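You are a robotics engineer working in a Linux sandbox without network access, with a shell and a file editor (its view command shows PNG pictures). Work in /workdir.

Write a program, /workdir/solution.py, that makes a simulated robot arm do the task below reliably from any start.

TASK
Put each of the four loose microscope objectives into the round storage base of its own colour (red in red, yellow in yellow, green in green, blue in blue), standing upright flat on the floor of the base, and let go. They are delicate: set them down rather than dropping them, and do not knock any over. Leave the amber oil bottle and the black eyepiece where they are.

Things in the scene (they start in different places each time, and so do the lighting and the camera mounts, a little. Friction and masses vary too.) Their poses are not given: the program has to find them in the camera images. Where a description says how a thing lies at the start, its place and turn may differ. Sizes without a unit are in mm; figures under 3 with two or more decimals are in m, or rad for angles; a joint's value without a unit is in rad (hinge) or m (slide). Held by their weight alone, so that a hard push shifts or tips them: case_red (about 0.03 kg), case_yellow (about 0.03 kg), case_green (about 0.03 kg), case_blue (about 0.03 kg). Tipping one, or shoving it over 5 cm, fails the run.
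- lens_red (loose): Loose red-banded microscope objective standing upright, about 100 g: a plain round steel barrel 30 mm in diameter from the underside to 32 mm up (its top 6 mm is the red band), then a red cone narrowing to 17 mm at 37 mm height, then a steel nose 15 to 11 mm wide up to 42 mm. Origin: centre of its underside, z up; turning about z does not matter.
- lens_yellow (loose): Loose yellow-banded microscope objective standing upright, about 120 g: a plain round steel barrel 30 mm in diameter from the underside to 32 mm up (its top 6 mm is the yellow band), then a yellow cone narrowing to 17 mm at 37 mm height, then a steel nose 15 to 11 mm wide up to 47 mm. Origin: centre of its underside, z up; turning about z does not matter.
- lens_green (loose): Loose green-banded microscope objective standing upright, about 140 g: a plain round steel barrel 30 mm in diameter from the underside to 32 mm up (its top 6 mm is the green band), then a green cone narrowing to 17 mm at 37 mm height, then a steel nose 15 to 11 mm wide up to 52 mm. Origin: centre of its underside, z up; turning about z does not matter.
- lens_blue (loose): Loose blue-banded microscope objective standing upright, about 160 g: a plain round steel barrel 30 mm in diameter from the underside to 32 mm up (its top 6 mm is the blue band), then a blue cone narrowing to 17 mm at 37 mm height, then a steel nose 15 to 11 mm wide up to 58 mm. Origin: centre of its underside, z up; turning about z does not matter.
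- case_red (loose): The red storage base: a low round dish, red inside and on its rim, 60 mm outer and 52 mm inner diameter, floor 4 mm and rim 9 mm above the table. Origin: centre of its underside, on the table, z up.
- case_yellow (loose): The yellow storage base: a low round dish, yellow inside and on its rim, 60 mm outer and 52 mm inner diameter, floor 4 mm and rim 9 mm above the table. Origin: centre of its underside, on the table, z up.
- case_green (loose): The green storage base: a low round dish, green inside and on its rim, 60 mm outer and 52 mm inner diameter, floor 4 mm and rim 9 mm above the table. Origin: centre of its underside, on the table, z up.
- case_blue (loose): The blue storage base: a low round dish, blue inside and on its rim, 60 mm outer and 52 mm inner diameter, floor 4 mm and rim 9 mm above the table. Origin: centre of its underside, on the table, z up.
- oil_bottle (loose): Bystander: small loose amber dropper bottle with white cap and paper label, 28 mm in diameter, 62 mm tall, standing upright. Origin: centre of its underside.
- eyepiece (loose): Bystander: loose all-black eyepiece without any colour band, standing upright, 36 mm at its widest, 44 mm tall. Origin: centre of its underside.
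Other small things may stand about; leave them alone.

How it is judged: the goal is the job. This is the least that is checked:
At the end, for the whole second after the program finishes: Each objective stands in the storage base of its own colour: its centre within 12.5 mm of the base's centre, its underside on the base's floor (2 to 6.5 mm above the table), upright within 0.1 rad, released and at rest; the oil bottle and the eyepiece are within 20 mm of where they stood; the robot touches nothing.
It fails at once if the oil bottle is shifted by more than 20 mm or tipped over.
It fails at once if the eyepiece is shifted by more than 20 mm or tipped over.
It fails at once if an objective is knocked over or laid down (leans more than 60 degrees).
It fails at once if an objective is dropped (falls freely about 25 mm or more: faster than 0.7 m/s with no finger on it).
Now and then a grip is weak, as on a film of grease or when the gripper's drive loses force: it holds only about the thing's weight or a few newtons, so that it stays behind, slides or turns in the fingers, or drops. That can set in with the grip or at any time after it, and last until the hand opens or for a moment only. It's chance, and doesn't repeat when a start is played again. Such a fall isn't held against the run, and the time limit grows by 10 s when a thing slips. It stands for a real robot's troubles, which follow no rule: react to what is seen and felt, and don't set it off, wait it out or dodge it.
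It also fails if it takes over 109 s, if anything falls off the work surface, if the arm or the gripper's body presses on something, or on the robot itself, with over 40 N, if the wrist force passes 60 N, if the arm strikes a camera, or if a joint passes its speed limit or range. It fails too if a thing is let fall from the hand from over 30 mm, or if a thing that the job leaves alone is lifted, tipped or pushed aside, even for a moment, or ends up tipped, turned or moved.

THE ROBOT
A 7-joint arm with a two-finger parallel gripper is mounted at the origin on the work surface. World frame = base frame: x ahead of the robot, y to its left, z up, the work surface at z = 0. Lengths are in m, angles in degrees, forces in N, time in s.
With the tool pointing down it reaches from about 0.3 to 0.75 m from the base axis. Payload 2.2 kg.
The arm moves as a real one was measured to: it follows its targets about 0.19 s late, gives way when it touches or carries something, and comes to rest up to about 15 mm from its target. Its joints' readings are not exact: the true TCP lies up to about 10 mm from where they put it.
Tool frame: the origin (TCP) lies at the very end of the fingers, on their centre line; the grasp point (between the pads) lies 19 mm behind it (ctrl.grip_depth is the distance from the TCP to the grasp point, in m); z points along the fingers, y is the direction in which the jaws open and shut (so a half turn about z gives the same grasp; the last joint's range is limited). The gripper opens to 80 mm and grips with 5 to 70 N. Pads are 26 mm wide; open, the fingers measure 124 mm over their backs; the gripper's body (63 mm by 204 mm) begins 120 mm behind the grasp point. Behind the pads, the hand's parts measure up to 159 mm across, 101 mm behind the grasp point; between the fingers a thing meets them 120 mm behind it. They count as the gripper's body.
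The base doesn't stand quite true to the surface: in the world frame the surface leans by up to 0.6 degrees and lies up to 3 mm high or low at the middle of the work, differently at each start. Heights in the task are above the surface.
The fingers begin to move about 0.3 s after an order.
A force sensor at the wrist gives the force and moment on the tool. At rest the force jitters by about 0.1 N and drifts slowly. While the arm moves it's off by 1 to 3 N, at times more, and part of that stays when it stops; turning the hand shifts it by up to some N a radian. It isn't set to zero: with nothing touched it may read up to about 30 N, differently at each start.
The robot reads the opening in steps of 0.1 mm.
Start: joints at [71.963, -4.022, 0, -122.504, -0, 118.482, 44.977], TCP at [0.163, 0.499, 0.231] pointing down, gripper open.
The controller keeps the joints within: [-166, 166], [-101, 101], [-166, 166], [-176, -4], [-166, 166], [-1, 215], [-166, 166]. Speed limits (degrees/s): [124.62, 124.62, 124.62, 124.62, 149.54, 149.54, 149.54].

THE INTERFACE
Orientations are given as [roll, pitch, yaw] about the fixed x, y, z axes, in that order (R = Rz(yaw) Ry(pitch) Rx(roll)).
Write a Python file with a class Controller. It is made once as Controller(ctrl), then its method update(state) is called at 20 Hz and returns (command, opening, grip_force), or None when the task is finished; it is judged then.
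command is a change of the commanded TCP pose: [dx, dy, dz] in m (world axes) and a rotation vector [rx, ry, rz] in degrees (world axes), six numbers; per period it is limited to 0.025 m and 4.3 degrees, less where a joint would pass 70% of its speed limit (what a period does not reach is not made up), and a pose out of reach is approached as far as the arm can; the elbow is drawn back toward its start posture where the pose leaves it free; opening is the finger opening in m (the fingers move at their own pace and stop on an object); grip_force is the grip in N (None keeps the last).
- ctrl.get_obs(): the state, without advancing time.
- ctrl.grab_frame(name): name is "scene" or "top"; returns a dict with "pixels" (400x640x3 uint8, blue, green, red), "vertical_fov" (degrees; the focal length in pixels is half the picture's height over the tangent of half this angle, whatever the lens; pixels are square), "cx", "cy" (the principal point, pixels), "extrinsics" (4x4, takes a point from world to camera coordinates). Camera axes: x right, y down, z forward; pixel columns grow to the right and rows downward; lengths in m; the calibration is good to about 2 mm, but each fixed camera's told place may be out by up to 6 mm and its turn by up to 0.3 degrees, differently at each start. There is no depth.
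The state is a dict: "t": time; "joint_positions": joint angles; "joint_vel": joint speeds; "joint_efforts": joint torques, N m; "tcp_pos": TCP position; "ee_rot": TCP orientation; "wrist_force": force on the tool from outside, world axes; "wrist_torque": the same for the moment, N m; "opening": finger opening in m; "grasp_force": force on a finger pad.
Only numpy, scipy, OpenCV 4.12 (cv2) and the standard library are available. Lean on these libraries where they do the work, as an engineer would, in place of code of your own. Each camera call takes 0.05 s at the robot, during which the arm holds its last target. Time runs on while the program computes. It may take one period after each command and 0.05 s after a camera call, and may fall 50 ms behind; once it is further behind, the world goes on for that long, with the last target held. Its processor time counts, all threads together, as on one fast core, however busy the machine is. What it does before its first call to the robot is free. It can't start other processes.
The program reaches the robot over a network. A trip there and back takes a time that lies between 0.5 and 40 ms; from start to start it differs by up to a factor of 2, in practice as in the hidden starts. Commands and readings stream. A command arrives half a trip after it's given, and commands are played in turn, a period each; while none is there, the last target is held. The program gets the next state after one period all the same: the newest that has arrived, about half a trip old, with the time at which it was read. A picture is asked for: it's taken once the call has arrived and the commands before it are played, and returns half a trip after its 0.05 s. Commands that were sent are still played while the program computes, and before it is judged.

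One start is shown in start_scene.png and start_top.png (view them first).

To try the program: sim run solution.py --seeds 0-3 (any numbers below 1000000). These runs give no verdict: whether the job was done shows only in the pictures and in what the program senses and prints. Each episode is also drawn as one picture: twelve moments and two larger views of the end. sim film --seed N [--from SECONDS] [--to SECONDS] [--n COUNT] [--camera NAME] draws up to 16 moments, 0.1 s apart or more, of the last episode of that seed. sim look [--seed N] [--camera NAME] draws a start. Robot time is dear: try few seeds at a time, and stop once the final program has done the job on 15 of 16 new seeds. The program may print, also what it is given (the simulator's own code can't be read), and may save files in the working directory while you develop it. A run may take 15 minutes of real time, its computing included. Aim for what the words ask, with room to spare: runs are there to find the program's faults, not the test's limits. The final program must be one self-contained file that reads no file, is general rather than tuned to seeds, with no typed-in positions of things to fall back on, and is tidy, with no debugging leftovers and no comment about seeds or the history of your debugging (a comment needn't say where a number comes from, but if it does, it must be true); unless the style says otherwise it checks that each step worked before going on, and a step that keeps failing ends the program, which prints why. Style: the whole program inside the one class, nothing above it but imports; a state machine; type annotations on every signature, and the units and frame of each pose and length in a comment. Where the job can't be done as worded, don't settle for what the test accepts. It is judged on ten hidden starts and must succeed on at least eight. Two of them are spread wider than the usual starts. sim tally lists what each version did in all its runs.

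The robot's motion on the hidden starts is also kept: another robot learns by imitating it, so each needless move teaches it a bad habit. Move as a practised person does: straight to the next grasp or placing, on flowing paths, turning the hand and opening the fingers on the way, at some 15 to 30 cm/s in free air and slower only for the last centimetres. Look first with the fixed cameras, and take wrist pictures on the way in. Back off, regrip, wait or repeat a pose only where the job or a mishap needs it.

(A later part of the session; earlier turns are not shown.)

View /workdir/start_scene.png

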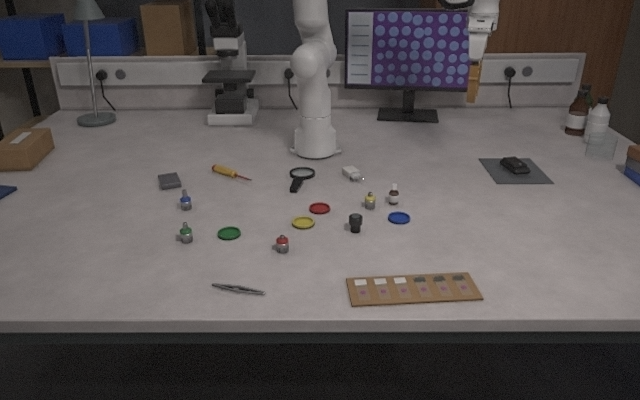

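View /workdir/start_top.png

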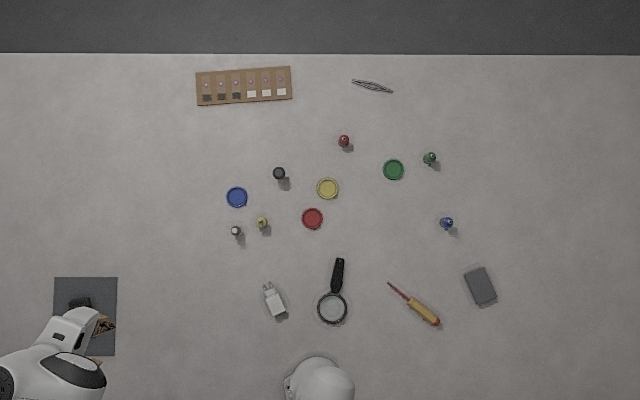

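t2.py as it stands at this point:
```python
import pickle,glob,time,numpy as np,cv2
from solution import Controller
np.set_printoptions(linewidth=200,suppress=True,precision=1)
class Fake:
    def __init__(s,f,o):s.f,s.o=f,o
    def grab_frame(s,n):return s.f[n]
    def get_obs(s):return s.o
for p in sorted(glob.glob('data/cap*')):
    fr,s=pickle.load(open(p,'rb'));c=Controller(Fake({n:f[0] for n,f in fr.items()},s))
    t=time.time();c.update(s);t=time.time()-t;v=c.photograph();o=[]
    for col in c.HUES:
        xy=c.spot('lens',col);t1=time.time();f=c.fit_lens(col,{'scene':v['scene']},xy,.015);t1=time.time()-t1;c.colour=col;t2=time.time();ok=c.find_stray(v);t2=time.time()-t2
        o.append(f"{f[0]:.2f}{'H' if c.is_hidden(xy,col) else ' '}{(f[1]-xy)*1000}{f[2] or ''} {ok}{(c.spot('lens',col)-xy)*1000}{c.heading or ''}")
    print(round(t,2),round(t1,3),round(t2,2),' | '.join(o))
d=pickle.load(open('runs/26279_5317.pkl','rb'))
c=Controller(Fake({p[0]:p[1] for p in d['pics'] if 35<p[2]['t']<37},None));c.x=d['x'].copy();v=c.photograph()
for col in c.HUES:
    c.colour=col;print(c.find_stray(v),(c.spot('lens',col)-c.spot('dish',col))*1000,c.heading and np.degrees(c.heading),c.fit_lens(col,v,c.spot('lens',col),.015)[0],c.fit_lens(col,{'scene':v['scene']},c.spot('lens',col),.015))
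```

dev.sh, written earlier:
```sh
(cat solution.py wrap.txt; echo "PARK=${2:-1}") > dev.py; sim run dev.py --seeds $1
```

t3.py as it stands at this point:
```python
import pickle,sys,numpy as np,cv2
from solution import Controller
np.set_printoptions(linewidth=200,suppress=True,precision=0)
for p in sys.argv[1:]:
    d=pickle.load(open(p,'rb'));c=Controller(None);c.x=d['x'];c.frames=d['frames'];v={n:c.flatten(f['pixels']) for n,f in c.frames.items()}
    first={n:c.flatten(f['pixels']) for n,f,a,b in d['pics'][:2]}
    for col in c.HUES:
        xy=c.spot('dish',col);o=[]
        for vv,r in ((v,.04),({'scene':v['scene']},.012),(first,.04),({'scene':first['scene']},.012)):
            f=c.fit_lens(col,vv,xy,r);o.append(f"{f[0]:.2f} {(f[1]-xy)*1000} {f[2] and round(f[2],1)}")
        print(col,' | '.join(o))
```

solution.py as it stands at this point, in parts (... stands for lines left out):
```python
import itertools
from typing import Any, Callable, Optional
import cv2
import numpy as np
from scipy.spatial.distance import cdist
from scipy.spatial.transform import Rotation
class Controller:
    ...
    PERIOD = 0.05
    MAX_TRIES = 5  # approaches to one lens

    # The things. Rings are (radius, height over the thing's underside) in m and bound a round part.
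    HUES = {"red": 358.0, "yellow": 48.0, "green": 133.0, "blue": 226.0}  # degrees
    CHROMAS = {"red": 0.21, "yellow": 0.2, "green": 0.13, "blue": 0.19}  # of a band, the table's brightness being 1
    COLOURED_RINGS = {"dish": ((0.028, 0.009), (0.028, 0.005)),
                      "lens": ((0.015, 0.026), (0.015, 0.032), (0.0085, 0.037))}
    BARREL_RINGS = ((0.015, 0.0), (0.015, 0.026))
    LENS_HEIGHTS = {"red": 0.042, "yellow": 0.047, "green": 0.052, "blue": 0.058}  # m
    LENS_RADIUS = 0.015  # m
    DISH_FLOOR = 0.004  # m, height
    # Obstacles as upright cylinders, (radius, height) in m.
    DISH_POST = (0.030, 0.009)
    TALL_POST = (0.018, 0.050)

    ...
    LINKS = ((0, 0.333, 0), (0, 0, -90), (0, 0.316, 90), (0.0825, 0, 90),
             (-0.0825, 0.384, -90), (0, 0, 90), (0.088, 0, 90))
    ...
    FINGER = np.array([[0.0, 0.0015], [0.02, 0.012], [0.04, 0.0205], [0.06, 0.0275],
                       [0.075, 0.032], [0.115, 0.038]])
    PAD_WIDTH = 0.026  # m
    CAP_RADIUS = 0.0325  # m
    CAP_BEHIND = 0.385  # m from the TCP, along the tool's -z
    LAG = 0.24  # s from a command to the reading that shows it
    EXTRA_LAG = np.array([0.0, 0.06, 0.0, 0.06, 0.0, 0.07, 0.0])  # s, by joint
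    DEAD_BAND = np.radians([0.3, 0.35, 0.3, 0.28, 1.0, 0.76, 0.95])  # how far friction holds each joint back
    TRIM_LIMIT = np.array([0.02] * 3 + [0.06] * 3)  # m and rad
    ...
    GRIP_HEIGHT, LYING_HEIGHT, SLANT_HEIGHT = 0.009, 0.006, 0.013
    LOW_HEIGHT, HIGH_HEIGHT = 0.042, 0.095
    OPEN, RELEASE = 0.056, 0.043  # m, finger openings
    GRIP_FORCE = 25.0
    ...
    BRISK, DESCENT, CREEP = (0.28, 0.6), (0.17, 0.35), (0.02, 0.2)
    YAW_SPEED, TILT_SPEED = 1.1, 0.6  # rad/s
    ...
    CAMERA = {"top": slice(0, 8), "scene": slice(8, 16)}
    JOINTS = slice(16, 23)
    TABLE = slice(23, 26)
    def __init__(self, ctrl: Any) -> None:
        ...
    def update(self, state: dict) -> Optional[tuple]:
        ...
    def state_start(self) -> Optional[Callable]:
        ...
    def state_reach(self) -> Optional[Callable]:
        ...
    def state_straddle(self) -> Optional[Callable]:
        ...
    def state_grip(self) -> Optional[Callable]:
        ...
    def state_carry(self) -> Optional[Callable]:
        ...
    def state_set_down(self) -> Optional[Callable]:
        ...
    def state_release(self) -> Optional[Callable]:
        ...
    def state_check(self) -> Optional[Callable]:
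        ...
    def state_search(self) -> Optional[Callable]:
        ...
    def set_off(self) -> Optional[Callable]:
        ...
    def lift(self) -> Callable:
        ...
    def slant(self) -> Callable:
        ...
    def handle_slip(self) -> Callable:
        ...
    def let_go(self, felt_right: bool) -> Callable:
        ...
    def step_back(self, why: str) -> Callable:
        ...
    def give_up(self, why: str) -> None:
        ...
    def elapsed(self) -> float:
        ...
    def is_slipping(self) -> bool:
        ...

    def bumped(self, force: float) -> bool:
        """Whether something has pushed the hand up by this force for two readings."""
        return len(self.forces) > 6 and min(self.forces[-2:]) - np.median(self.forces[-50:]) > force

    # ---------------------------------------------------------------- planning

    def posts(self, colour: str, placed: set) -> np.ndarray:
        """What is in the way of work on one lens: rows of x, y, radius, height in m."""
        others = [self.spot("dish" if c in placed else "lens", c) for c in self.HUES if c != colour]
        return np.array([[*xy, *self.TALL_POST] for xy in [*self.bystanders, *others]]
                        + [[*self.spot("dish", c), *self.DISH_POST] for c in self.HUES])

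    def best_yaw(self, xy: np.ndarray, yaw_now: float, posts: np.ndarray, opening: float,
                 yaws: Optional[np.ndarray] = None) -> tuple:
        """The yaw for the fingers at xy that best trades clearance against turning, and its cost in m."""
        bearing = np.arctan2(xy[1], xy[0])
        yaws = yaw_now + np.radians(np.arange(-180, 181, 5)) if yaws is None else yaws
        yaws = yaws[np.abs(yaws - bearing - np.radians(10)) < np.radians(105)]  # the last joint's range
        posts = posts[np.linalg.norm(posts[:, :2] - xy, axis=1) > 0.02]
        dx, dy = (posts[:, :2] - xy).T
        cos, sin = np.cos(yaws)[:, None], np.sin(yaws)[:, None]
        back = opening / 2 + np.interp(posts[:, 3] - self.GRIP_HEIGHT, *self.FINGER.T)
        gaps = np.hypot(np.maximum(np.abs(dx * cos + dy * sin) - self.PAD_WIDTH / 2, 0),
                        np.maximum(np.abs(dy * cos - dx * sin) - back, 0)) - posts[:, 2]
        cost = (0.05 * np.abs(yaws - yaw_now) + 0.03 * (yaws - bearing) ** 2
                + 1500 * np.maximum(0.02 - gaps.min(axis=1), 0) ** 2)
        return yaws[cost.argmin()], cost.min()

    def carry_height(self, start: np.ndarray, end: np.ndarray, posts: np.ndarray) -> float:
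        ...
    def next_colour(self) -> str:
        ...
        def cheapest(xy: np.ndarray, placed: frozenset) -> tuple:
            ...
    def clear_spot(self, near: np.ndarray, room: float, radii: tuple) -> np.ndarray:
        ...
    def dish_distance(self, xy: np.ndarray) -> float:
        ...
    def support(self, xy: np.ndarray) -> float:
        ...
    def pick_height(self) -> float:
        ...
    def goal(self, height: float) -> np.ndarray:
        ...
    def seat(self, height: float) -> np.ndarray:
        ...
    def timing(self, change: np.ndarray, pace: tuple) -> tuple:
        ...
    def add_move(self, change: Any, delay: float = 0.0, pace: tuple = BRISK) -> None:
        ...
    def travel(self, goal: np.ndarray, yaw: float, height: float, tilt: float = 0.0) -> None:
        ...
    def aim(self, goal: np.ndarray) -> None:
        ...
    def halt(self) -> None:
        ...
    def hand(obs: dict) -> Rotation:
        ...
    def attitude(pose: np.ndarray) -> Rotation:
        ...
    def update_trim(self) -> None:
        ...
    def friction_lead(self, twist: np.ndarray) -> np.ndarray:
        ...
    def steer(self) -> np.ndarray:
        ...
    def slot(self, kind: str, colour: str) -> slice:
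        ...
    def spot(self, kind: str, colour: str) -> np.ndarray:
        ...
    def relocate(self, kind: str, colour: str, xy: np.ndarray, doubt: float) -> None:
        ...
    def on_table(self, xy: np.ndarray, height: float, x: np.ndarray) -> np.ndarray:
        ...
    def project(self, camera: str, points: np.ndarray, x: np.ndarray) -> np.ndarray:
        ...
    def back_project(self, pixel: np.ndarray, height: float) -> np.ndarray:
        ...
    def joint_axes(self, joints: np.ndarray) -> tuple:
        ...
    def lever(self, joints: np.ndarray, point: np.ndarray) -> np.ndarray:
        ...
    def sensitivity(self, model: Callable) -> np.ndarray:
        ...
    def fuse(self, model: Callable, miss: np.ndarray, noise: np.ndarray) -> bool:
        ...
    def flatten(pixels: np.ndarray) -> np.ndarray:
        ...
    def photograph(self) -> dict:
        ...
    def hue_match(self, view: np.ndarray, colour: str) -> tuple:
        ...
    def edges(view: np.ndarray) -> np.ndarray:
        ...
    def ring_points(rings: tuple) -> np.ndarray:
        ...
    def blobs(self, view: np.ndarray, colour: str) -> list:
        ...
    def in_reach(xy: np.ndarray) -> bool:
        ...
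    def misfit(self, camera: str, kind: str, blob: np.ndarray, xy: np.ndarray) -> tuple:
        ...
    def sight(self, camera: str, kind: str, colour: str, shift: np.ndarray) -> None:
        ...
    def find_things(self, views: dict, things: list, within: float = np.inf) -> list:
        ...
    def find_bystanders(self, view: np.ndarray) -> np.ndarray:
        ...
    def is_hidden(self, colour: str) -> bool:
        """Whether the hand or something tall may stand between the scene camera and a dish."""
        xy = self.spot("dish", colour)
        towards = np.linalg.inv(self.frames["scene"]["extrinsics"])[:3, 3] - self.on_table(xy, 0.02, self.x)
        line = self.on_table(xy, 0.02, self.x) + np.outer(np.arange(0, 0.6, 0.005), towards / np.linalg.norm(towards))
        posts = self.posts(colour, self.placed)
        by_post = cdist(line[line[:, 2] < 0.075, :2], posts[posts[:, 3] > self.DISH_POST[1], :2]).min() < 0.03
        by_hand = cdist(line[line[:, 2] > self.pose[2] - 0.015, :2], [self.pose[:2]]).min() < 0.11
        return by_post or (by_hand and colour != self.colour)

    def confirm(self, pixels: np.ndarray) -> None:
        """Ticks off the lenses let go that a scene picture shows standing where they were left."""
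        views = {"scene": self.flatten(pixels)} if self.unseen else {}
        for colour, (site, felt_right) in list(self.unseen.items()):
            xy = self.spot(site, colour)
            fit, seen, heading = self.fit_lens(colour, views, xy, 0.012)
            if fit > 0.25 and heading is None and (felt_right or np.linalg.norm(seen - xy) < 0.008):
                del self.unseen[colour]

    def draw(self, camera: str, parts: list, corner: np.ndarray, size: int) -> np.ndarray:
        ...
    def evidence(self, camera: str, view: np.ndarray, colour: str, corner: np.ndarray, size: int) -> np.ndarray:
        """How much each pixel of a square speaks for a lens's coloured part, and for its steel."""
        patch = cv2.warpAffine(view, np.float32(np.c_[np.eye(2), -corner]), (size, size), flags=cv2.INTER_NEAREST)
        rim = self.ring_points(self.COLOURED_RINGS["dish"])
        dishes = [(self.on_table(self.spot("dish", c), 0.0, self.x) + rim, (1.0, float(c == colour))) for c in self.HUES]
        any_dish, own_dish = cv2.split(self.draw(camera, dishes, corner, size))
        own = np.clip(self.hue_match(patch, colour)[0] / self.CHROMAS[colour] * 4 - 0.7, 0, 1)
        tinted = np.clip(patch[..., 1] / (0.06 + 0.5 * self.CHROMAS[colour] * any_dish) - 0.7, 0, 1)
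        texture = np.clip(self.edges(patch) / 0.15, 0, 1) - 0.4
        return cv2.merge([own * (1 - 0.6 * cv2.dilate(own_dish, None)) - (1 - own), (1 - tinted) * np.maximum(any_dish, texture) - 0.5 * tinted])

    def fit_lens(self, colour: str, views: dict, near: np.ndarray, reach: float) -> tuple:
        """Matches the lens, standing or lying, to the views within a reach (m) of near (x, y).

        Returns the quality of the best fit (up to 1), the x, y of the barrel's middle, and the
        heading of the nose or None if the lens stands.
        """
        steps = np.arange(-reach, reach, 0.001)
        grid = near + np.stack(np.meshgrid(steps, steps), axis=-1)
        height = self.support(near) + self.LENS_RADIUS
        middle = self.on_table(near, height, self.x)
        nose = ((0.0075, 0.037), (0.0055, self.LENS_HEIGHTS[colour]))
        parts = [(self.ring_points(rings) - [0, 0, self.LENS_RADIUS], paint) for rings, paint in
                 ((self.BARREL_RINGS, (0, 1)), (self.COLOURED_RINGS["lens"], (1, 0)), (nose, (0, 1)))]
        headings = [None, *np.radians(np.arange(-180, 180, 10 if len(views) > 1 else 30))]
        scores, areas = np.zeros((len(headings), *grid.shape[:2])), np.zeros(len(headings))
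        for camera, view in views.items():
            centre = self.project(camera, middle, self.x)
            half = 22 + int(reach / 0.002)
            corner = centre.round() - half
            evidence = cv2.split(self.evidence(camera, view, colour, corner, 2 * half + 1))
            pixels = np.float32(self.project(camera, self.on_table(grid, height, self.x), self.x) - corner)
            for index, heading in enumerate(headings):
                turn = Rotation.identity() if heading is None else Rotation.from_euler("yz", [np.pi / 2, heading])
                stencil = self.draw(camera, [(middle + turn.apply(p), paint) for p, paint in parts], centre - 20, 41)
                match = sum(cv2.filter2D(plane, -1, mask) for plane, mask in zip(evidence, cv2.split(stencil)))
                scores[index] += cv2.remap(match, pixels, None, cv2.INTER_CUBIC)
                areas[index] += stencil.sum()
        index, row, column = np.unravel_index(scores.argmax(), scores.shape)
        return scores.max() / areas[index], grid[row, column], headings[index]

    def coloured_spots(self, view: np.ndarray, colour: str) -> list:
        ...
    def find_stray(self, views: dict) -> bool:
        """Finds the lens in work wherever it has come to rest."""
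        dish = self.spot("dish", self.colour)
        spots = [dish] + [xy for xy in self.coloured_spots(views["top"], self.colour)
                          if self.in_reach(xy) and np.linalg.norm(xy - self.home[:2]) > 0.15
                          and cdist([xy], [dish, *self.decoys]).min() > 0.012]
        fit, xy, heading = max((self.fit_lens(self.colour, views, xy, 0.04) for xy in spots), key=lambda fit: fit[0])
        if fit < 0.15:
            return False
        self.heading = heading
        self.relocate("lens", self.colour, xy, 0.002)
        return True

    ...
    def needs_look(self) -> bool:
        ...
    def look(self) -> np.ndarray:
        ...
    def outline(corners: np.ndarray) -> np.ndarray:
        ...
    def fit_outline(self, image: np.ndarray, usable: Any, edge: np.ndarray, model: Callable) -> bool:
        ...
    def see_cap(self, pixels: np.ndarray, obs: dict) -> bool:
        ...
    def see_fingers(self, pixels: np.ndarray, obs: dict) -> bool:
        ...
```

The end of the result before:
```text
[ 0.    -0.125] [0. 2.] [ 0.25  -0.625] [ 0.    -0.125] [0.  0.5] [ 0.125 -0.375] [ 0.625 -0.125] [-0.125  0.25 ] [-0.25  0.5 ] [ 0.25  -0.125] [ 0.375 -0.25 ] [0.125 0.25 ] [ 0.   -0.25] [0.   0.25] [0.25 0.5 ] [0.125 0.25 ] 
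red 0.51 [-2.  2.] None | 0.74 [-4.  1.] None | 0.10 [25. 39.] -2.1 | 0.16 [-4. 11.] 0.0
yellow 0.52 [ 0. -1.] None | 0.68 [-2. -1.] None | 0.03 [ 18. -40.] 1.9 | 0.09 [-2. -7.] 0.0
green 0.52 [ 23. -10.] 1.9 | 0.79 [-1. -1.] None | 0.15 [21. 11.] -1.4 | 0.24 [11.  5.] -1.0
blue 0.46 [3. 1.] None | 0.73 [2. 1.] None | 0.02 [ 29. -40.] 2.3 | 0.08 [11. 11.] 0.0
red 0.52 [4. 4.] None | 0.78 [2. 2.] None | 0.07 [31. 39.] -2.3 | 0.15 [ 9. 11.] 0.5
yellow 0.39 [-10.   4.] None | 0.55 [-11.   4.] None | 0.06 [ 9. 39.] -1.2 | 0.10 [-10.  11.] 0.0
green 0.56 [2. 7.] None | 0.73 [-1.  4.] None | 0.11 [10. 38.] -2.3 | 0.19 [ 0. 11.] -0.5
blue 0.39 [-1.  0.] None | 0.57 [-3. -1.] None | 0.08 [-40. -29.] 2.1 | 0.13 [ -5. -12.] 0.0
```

```bash
cd /workdir; cat > ed.py <<'E'
s=open('solution.py').read()
def rep(a,b):
    global s
    assert s.count(a)==1,(s.count(a),a)
    s=s.replace(a,b)
def cut(a,b,new):
    global s
    i=s.index(a);j=s.index(b,i);s=s[:i]+new+s[j:]
def save(): open('solution.py','w').write(s)
E
python3 - <<'E'
from ed import *
rep("    BARREL_RINGS = ((0.015, 0.0), (0.015, 0.026))\n","")
cut("        nose = ((0.0075","        headings = [None",'''        foot, barrel = ((0.015, 0.0), (0.015, 0.012)), ((0.015, 0.012), (0.015, 0.026))
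        nose = ((0.0075, 0.037), (0.0055, self.LENS_HEIGHTS[colour]))
        # Paints are (colour, steel); the foot counts for little, as it mirrors a dish it stands in.
        parts = [(self.ring_points(rings) - [0, 0, self.LENS_RADIUS], paint) for rings, paint in
                 ((foot, (0, 0.2)), (barrel, (0, 1)), (self.COLOURED_RINGS["lens"], (1, 0)), (nose, (0, 1.5)))]
''')
cut("        return cv2.merge([own *","    def fit_lens",'''        steel = (1 - tinted) * np.maximum(any_dish, texture) - 0.5 * tinted
        post = self.ring_points(((0.017, 0.0), (0.017, 0.04), (0.008, 0.06)))
        posts = [(self.on_table(xy, 0.0, self.x) + post, (1, 0)) for xy in self.tall_things(colour, self.placed)]
        taken = self.draw(camera, posts, corner, size)[..., 0]
        return cv2.merge([own * (1 - 0.6 * cv2.dilate(own_dish, None)) - (1 - own), steel * (1 - taken)])

''')
cut("    def posts(","    def best_yaw",'''    def tall_things(self, colour: str, placed: set) -> np.ndarray:
        """The x, y (m) of the bystanders and of all lenses but one."""
        others = [self.spot("dish" if c in placed else "lens", c) for c in self.HUES if c != colour]
        return np.vstack([self.bystanders, others])

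    def posts(self, colour: str, placed: set) -> np.ndarray:
        """What is in the way of work on one lens: rows of x, y, radius, height in m."""
        return np.array([[*xy, *self.TALL_POST] for xy in self.tall_things(colour, placed)]
                        + [[*self.spot("dish", c), *self.DISH_POST] for c in self.HUES])

''')
rep('''        posts = self.posts(colour, self.placed)
        by_post = cdist(line[line[:, 2] < 0.075, :2], posts[posts[:, 3] > self.DISH_POST[1], :2]).min() < 0.03
''','''        by_post = cdist(line[line[:, 2] < 0.075, :2], self.tall_things(colour, self.placed)).min() < 0.03
''')
save()
E
sed -i 's/^    for col in c.HUES:/    c.placed=set(c.HUES)\n    for col in c.HUES:/' t3.py; python3 t3.py runs/26807* runs/26826*; python3 t2.py | cut -c1-200 | tail -12
```

```text
red 0.42 [-1.  2.] None | 0.66 [-3.  1.] None | 0.06 [ 13. -40.] 1.7 | 0.11 [-4. 11.] 0.0
yellow 0.45 [ 0. -1.] None | 0.62 [-1. -1.] None | 0.02 [ 18. -40.] 1.9 | 0.05 [-2. -7.] 0.0
green 0.54 [ 0. -1.] None | 0.71 [-3.  0.] None | 0.14 [21.  3.] -1.6 | 0.28 [11.  6.] 0.5
blue 0.37 [3. 1.] None | 0.62 [1. 1.] None | 0.02 [  8. -13.] -0.7 | 0.05 [11. 11.] 0.0
red 0.43 [4. 3.] None | 0.69 [1. 1.] None | 0.06 [ 24. -30.] 2.1 | 0.13 [ 11. -11.] 0.0
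yellow 0.38 [-6.  4.] None | 0.56 [-7.  4.] None | 0.03 [ 9. 39.] -1.2 | 0.06 [-10.  11.] 0.0
green 0.50 [4. 7.] None | 0.66 [-1.  4.] None | 0.10 [15. 39.] -2.3 | 0.23 [1. 1.] 1.0
blue 0.34 [2. 1.] None | 0.52 [ 0. -1.] None | 0.02 [19. -8.] None | 0.06 [-12. -12.] -2.6
Traceback (most recent call last):
  File "/workdir/t2.py", line 13, in <module>
    o.append(f"{f[0]:.2f}{'H' if c.is_hidden(xy,col) else ' '}{(f[1]-xy)*1000}{f[2] or ''} {ok}{(c.spot('lens',col)-xy)*1000}{c.heading or ''}")
                                 ~~~~~~~~~~~^^^^^^^^
TypeError: Controller.is_hidden() takes 2 positional arguments but 3 were given
```

```bash
cd /workdir; sed -i 's/if fit < 0.15:/if fit < 0.2:/; s/if fit > 0.25 and heading/if fit > 0.3 and heading/' solution.py; sed -i "s/c.is_hidden(xy,col)/0/" t2.py; python3 t2.py | cut -c1-200 | tail -8; bash dev.sh 15,18,26,35
```

```text
0.18 0.018 0.25 0.43 [-2.  0.] True[-2.7 -0.5] | 0.48 [-2.  0.] True[-2.4  0. ] | 0.46 [-4. -2.] True[-1.1 -0.8] | 0.49 [-5. -1.] True[-2.8 -0.3]
0.19 0.019 0.25 0.46 [-3.  0.] True[-0.8 -0.2] | 0.46 [-2.  0.] True[-1.   0.4] | 0.57 [-4. -2.] True[-0.6 -0.2] | 0.50 [-4.  0.] True[-1.6 -0. ]
0.2 0.019 0.25 0.43 [ 1. -1.] True[-1.6 -0.9] | 0.37 [1. 1.] True[-0.4 -2.5] | 0.50 [3. 1.] True[1.4 0.6] | 0.38 [-3.  1.] True[-2.3  0.5]
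0.2 0.017 0.25 0.42 [ 4. -1.] True[ 0.5 -0.6] | 0.37 [ 0. -3.] True[-0.2 -1.3] | 0.54 [-7.  1.] True[-0.3 -0.4] | 0.40 [1. 0.] True[-0.5  0.3]
True [-3.  2.] None 0.4189735951183471 (np.float64(0.6434180262873345), array([ 0.6, -0.1]), None)
True [-2. -2.] None 0.4339644411363614 (np.float64(0.5753603642195699), array([0.5, 0. ]), None)
True [-3. -3.] None 0.5020760824046069 (np.float64(0.6685859055378527), array([0.4, 0.2]), None)
True [ 145. -462.] 80.0 0.29138544144366035 (np.float64(0.28600239745594314), array([ 0.5, -0.2]), np.float64(1.0471975511965976))
seed 15: ran (36.82 s, 0.97 s of it while the program computed)
  peaks (forces smoothed over 0.04 s; joint_speed as a share of its limit): {'wrist_N': 7.45, 'joint_speed': 0.4}
  printed:
    All four objectives stand in their bases.
    
     8.9 put r [ 3.   0.  -0.2] hold [ 1.1 -0.   7.2] True fit r1 0.62 [-2.  4.] 
     16.2 put b [0.2 0.8 0.9] hold [-0.3 -0.  11.4] True fit b1 0.59 [-4.  3.] 
     24.0 put g [ 1.  -0.3  0.2] hold [ 0.9 -0.  10.8] True fit g1 0.57 [-1.  4.] 
     30.0 put y [1.9 1.  0.1] hold [-0.3  0.  11.6] True fit y1 0.56 [-1.  1.]
    end 31.2 tries [1, 1, 1, 1] rejected 0 {'r': '0.53 [0. 7.]  dish 2', 'y': '0.46 [-1.  3.]  dish 2', 'g': '0.65 [-14.  18.] -0.5235987755982988 dish 2', 'b': '0.49 [-2.  5.]  dish 1'}
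    /workdir/runs/27043_19337.pkl
seed 18: ran (36.55 s, 0.95 s of it while the program computed)
  peaks (forces smoothed over 0.04 s; joint_speed as a share of its limit): {'wrist_N': 3.93, 'joint_speed': 0.5}
  printed:
    red: the lens is slipping; putting it down
    All four objectives stand in their bases.
    
     9.1 put r [-1.9  0.8  2.1] hold [ 2.7 -0.   9.5] False fit r1 0.68 [-1.  2.] 
     16.1 put b [ 0.9  0.9 -0.1] hold [ 1.4 -0.   9.6] True fit b1 0.66 [-5.  1.] 
     22.5 put y [-0.2  1.7  0.3] hold [-0.3 -0.  11.7] True fit y1 0.65 [-5.  2.] 
     31.5 put g [ 0.1 -0.2  0.4] hold [-0.1  0.  10.1] True fit g1 0.72 [ 0. -2.]
    end 32.8 tries [1, 1, 1, 1] rejected 0 {'r': '0.51 [1. 1.]  dish 2', 'y': '0.46 [-3.  2.]  dish 0', 'g': '0.49 [ 8. -1.]  dish 2', 'b': '0.44 [-4.  1.]  dish 1'}
    /workdir/runs/27046_13188.pkl
seed 26: ran (40.21 s, 0.96 s of it while the program computed)
  peaks (forces smoothed over 0.04 s; joint_speed as a share of its limit): {'wrist_N': 6.42, 'joint_speed': 0.37}
  printed:
    green: the lens is slipping; putting it down
    All four objectives stand in their bases.
    
     6.7 put b [0.6 1.  0.7] hold [ 1.9 -0.   8.6] True fit b1 0.64 [-6.  7.] 
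     14.6 put r [-0.6 -1.9 -1.2] hold [ 1.8 -0.  10.5] True fit r1 0.62 [-6.  0.] 
     20.8 put g [-0.4  0.1 -0.4] hold [ 0.6  0.  11.7] False fit g1 0.56 [-2.  1.] 
     27.1 put g [ 0.3 -0.6 -1.3] hold [1.1 0.  8.7] True fit g1 0.75 [0. 1.] 
     35.1 put y [ 2.   0.5 -1.1] hold [ 1.9  0.  12. ] True fit y1 0.64 [1. 1.]
    end 36.4 tries [1, 1, 2, 1] rejected 2 {'r': '0.44 [-5.  0.]  dish 1', 'y': '0.48 [5. 2.]  dish 2', 'g': '0.60 [13.  9.] -1.3962634015954636 dish 2', 'b': '0.52 [-5.  9.]  dish 2'}
    /workdir/runs/27052_10418.pkl
seed 35: ran (49.4 s, 1.38 s of it while the program computed)
  peaks (forces smoothed over 0.04 s; joint_speed as a share of its limit): {'wrist_N': 4.49, 'joint_speed': 0.4}
  printed:
    yellow: the lens is slipping; putting it down
    red: the lens is slipping; putting it down
    red: the lens is not seen standing where it should; looking again
    All four objectives stand in their bases.
    
     5.8 put y [-1.8 -2.8 -2.2] hold [0.6 0.  9.6] False fit y1 0.43 [-7.  3.] 
     12.0 put y [-0.9  1.3 -1.2] hold [ 0.9 -0.   9.1] True fit y1 0.53 [-5.  5.] 
     18.6 put g [ 0.1  0.5 -1.3] hold [-0.1  0.  10.6] True fit g1 0.71 [-1.  5.] 
     23.9 put r [-4.   0.2 -1.3] hold [0.3 0.  9.5] False fit r1 0.40 [-8.  2.] fit r2 0.14 [ 23. -25.]110 fit r2 0.37 [-3.  2.] 
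     36.5 put r [-5.1 -3.4  0.1] hold [ 3.1 -0.  11.4] True fit r1 0.65 [ 0. -1.] 
     43.3 put b [ 0.8  0.5 -0.1] hold [ 0.8 -0.  10.9] True fit b1 0.59 [-5.  1.]
    end 44.6 tries [2, 2, 1, 1] rejected 0 {'r': '0.55 [2. 0.]  dish 2', 'y': '0.45 [-5.  6.]  dish 1', 'g': '0.64 [  3. -19.] 1.2217304763960306 dish 2', 'b': '0.49 [3. 2.]  dish 2'}
    /workdir/runs/27061_23190.pkl
seed 15 drawn, picture: /workdir/pics/film_29_15.png
seed 18 drawn, picture: /workdir/pics/film_29_18.png
seed 26 drawn, picture: /workdir/pics/film_29_26.png
seed 35 drawn, picture: /workdir/pics/film_29_35.png
4 run
```

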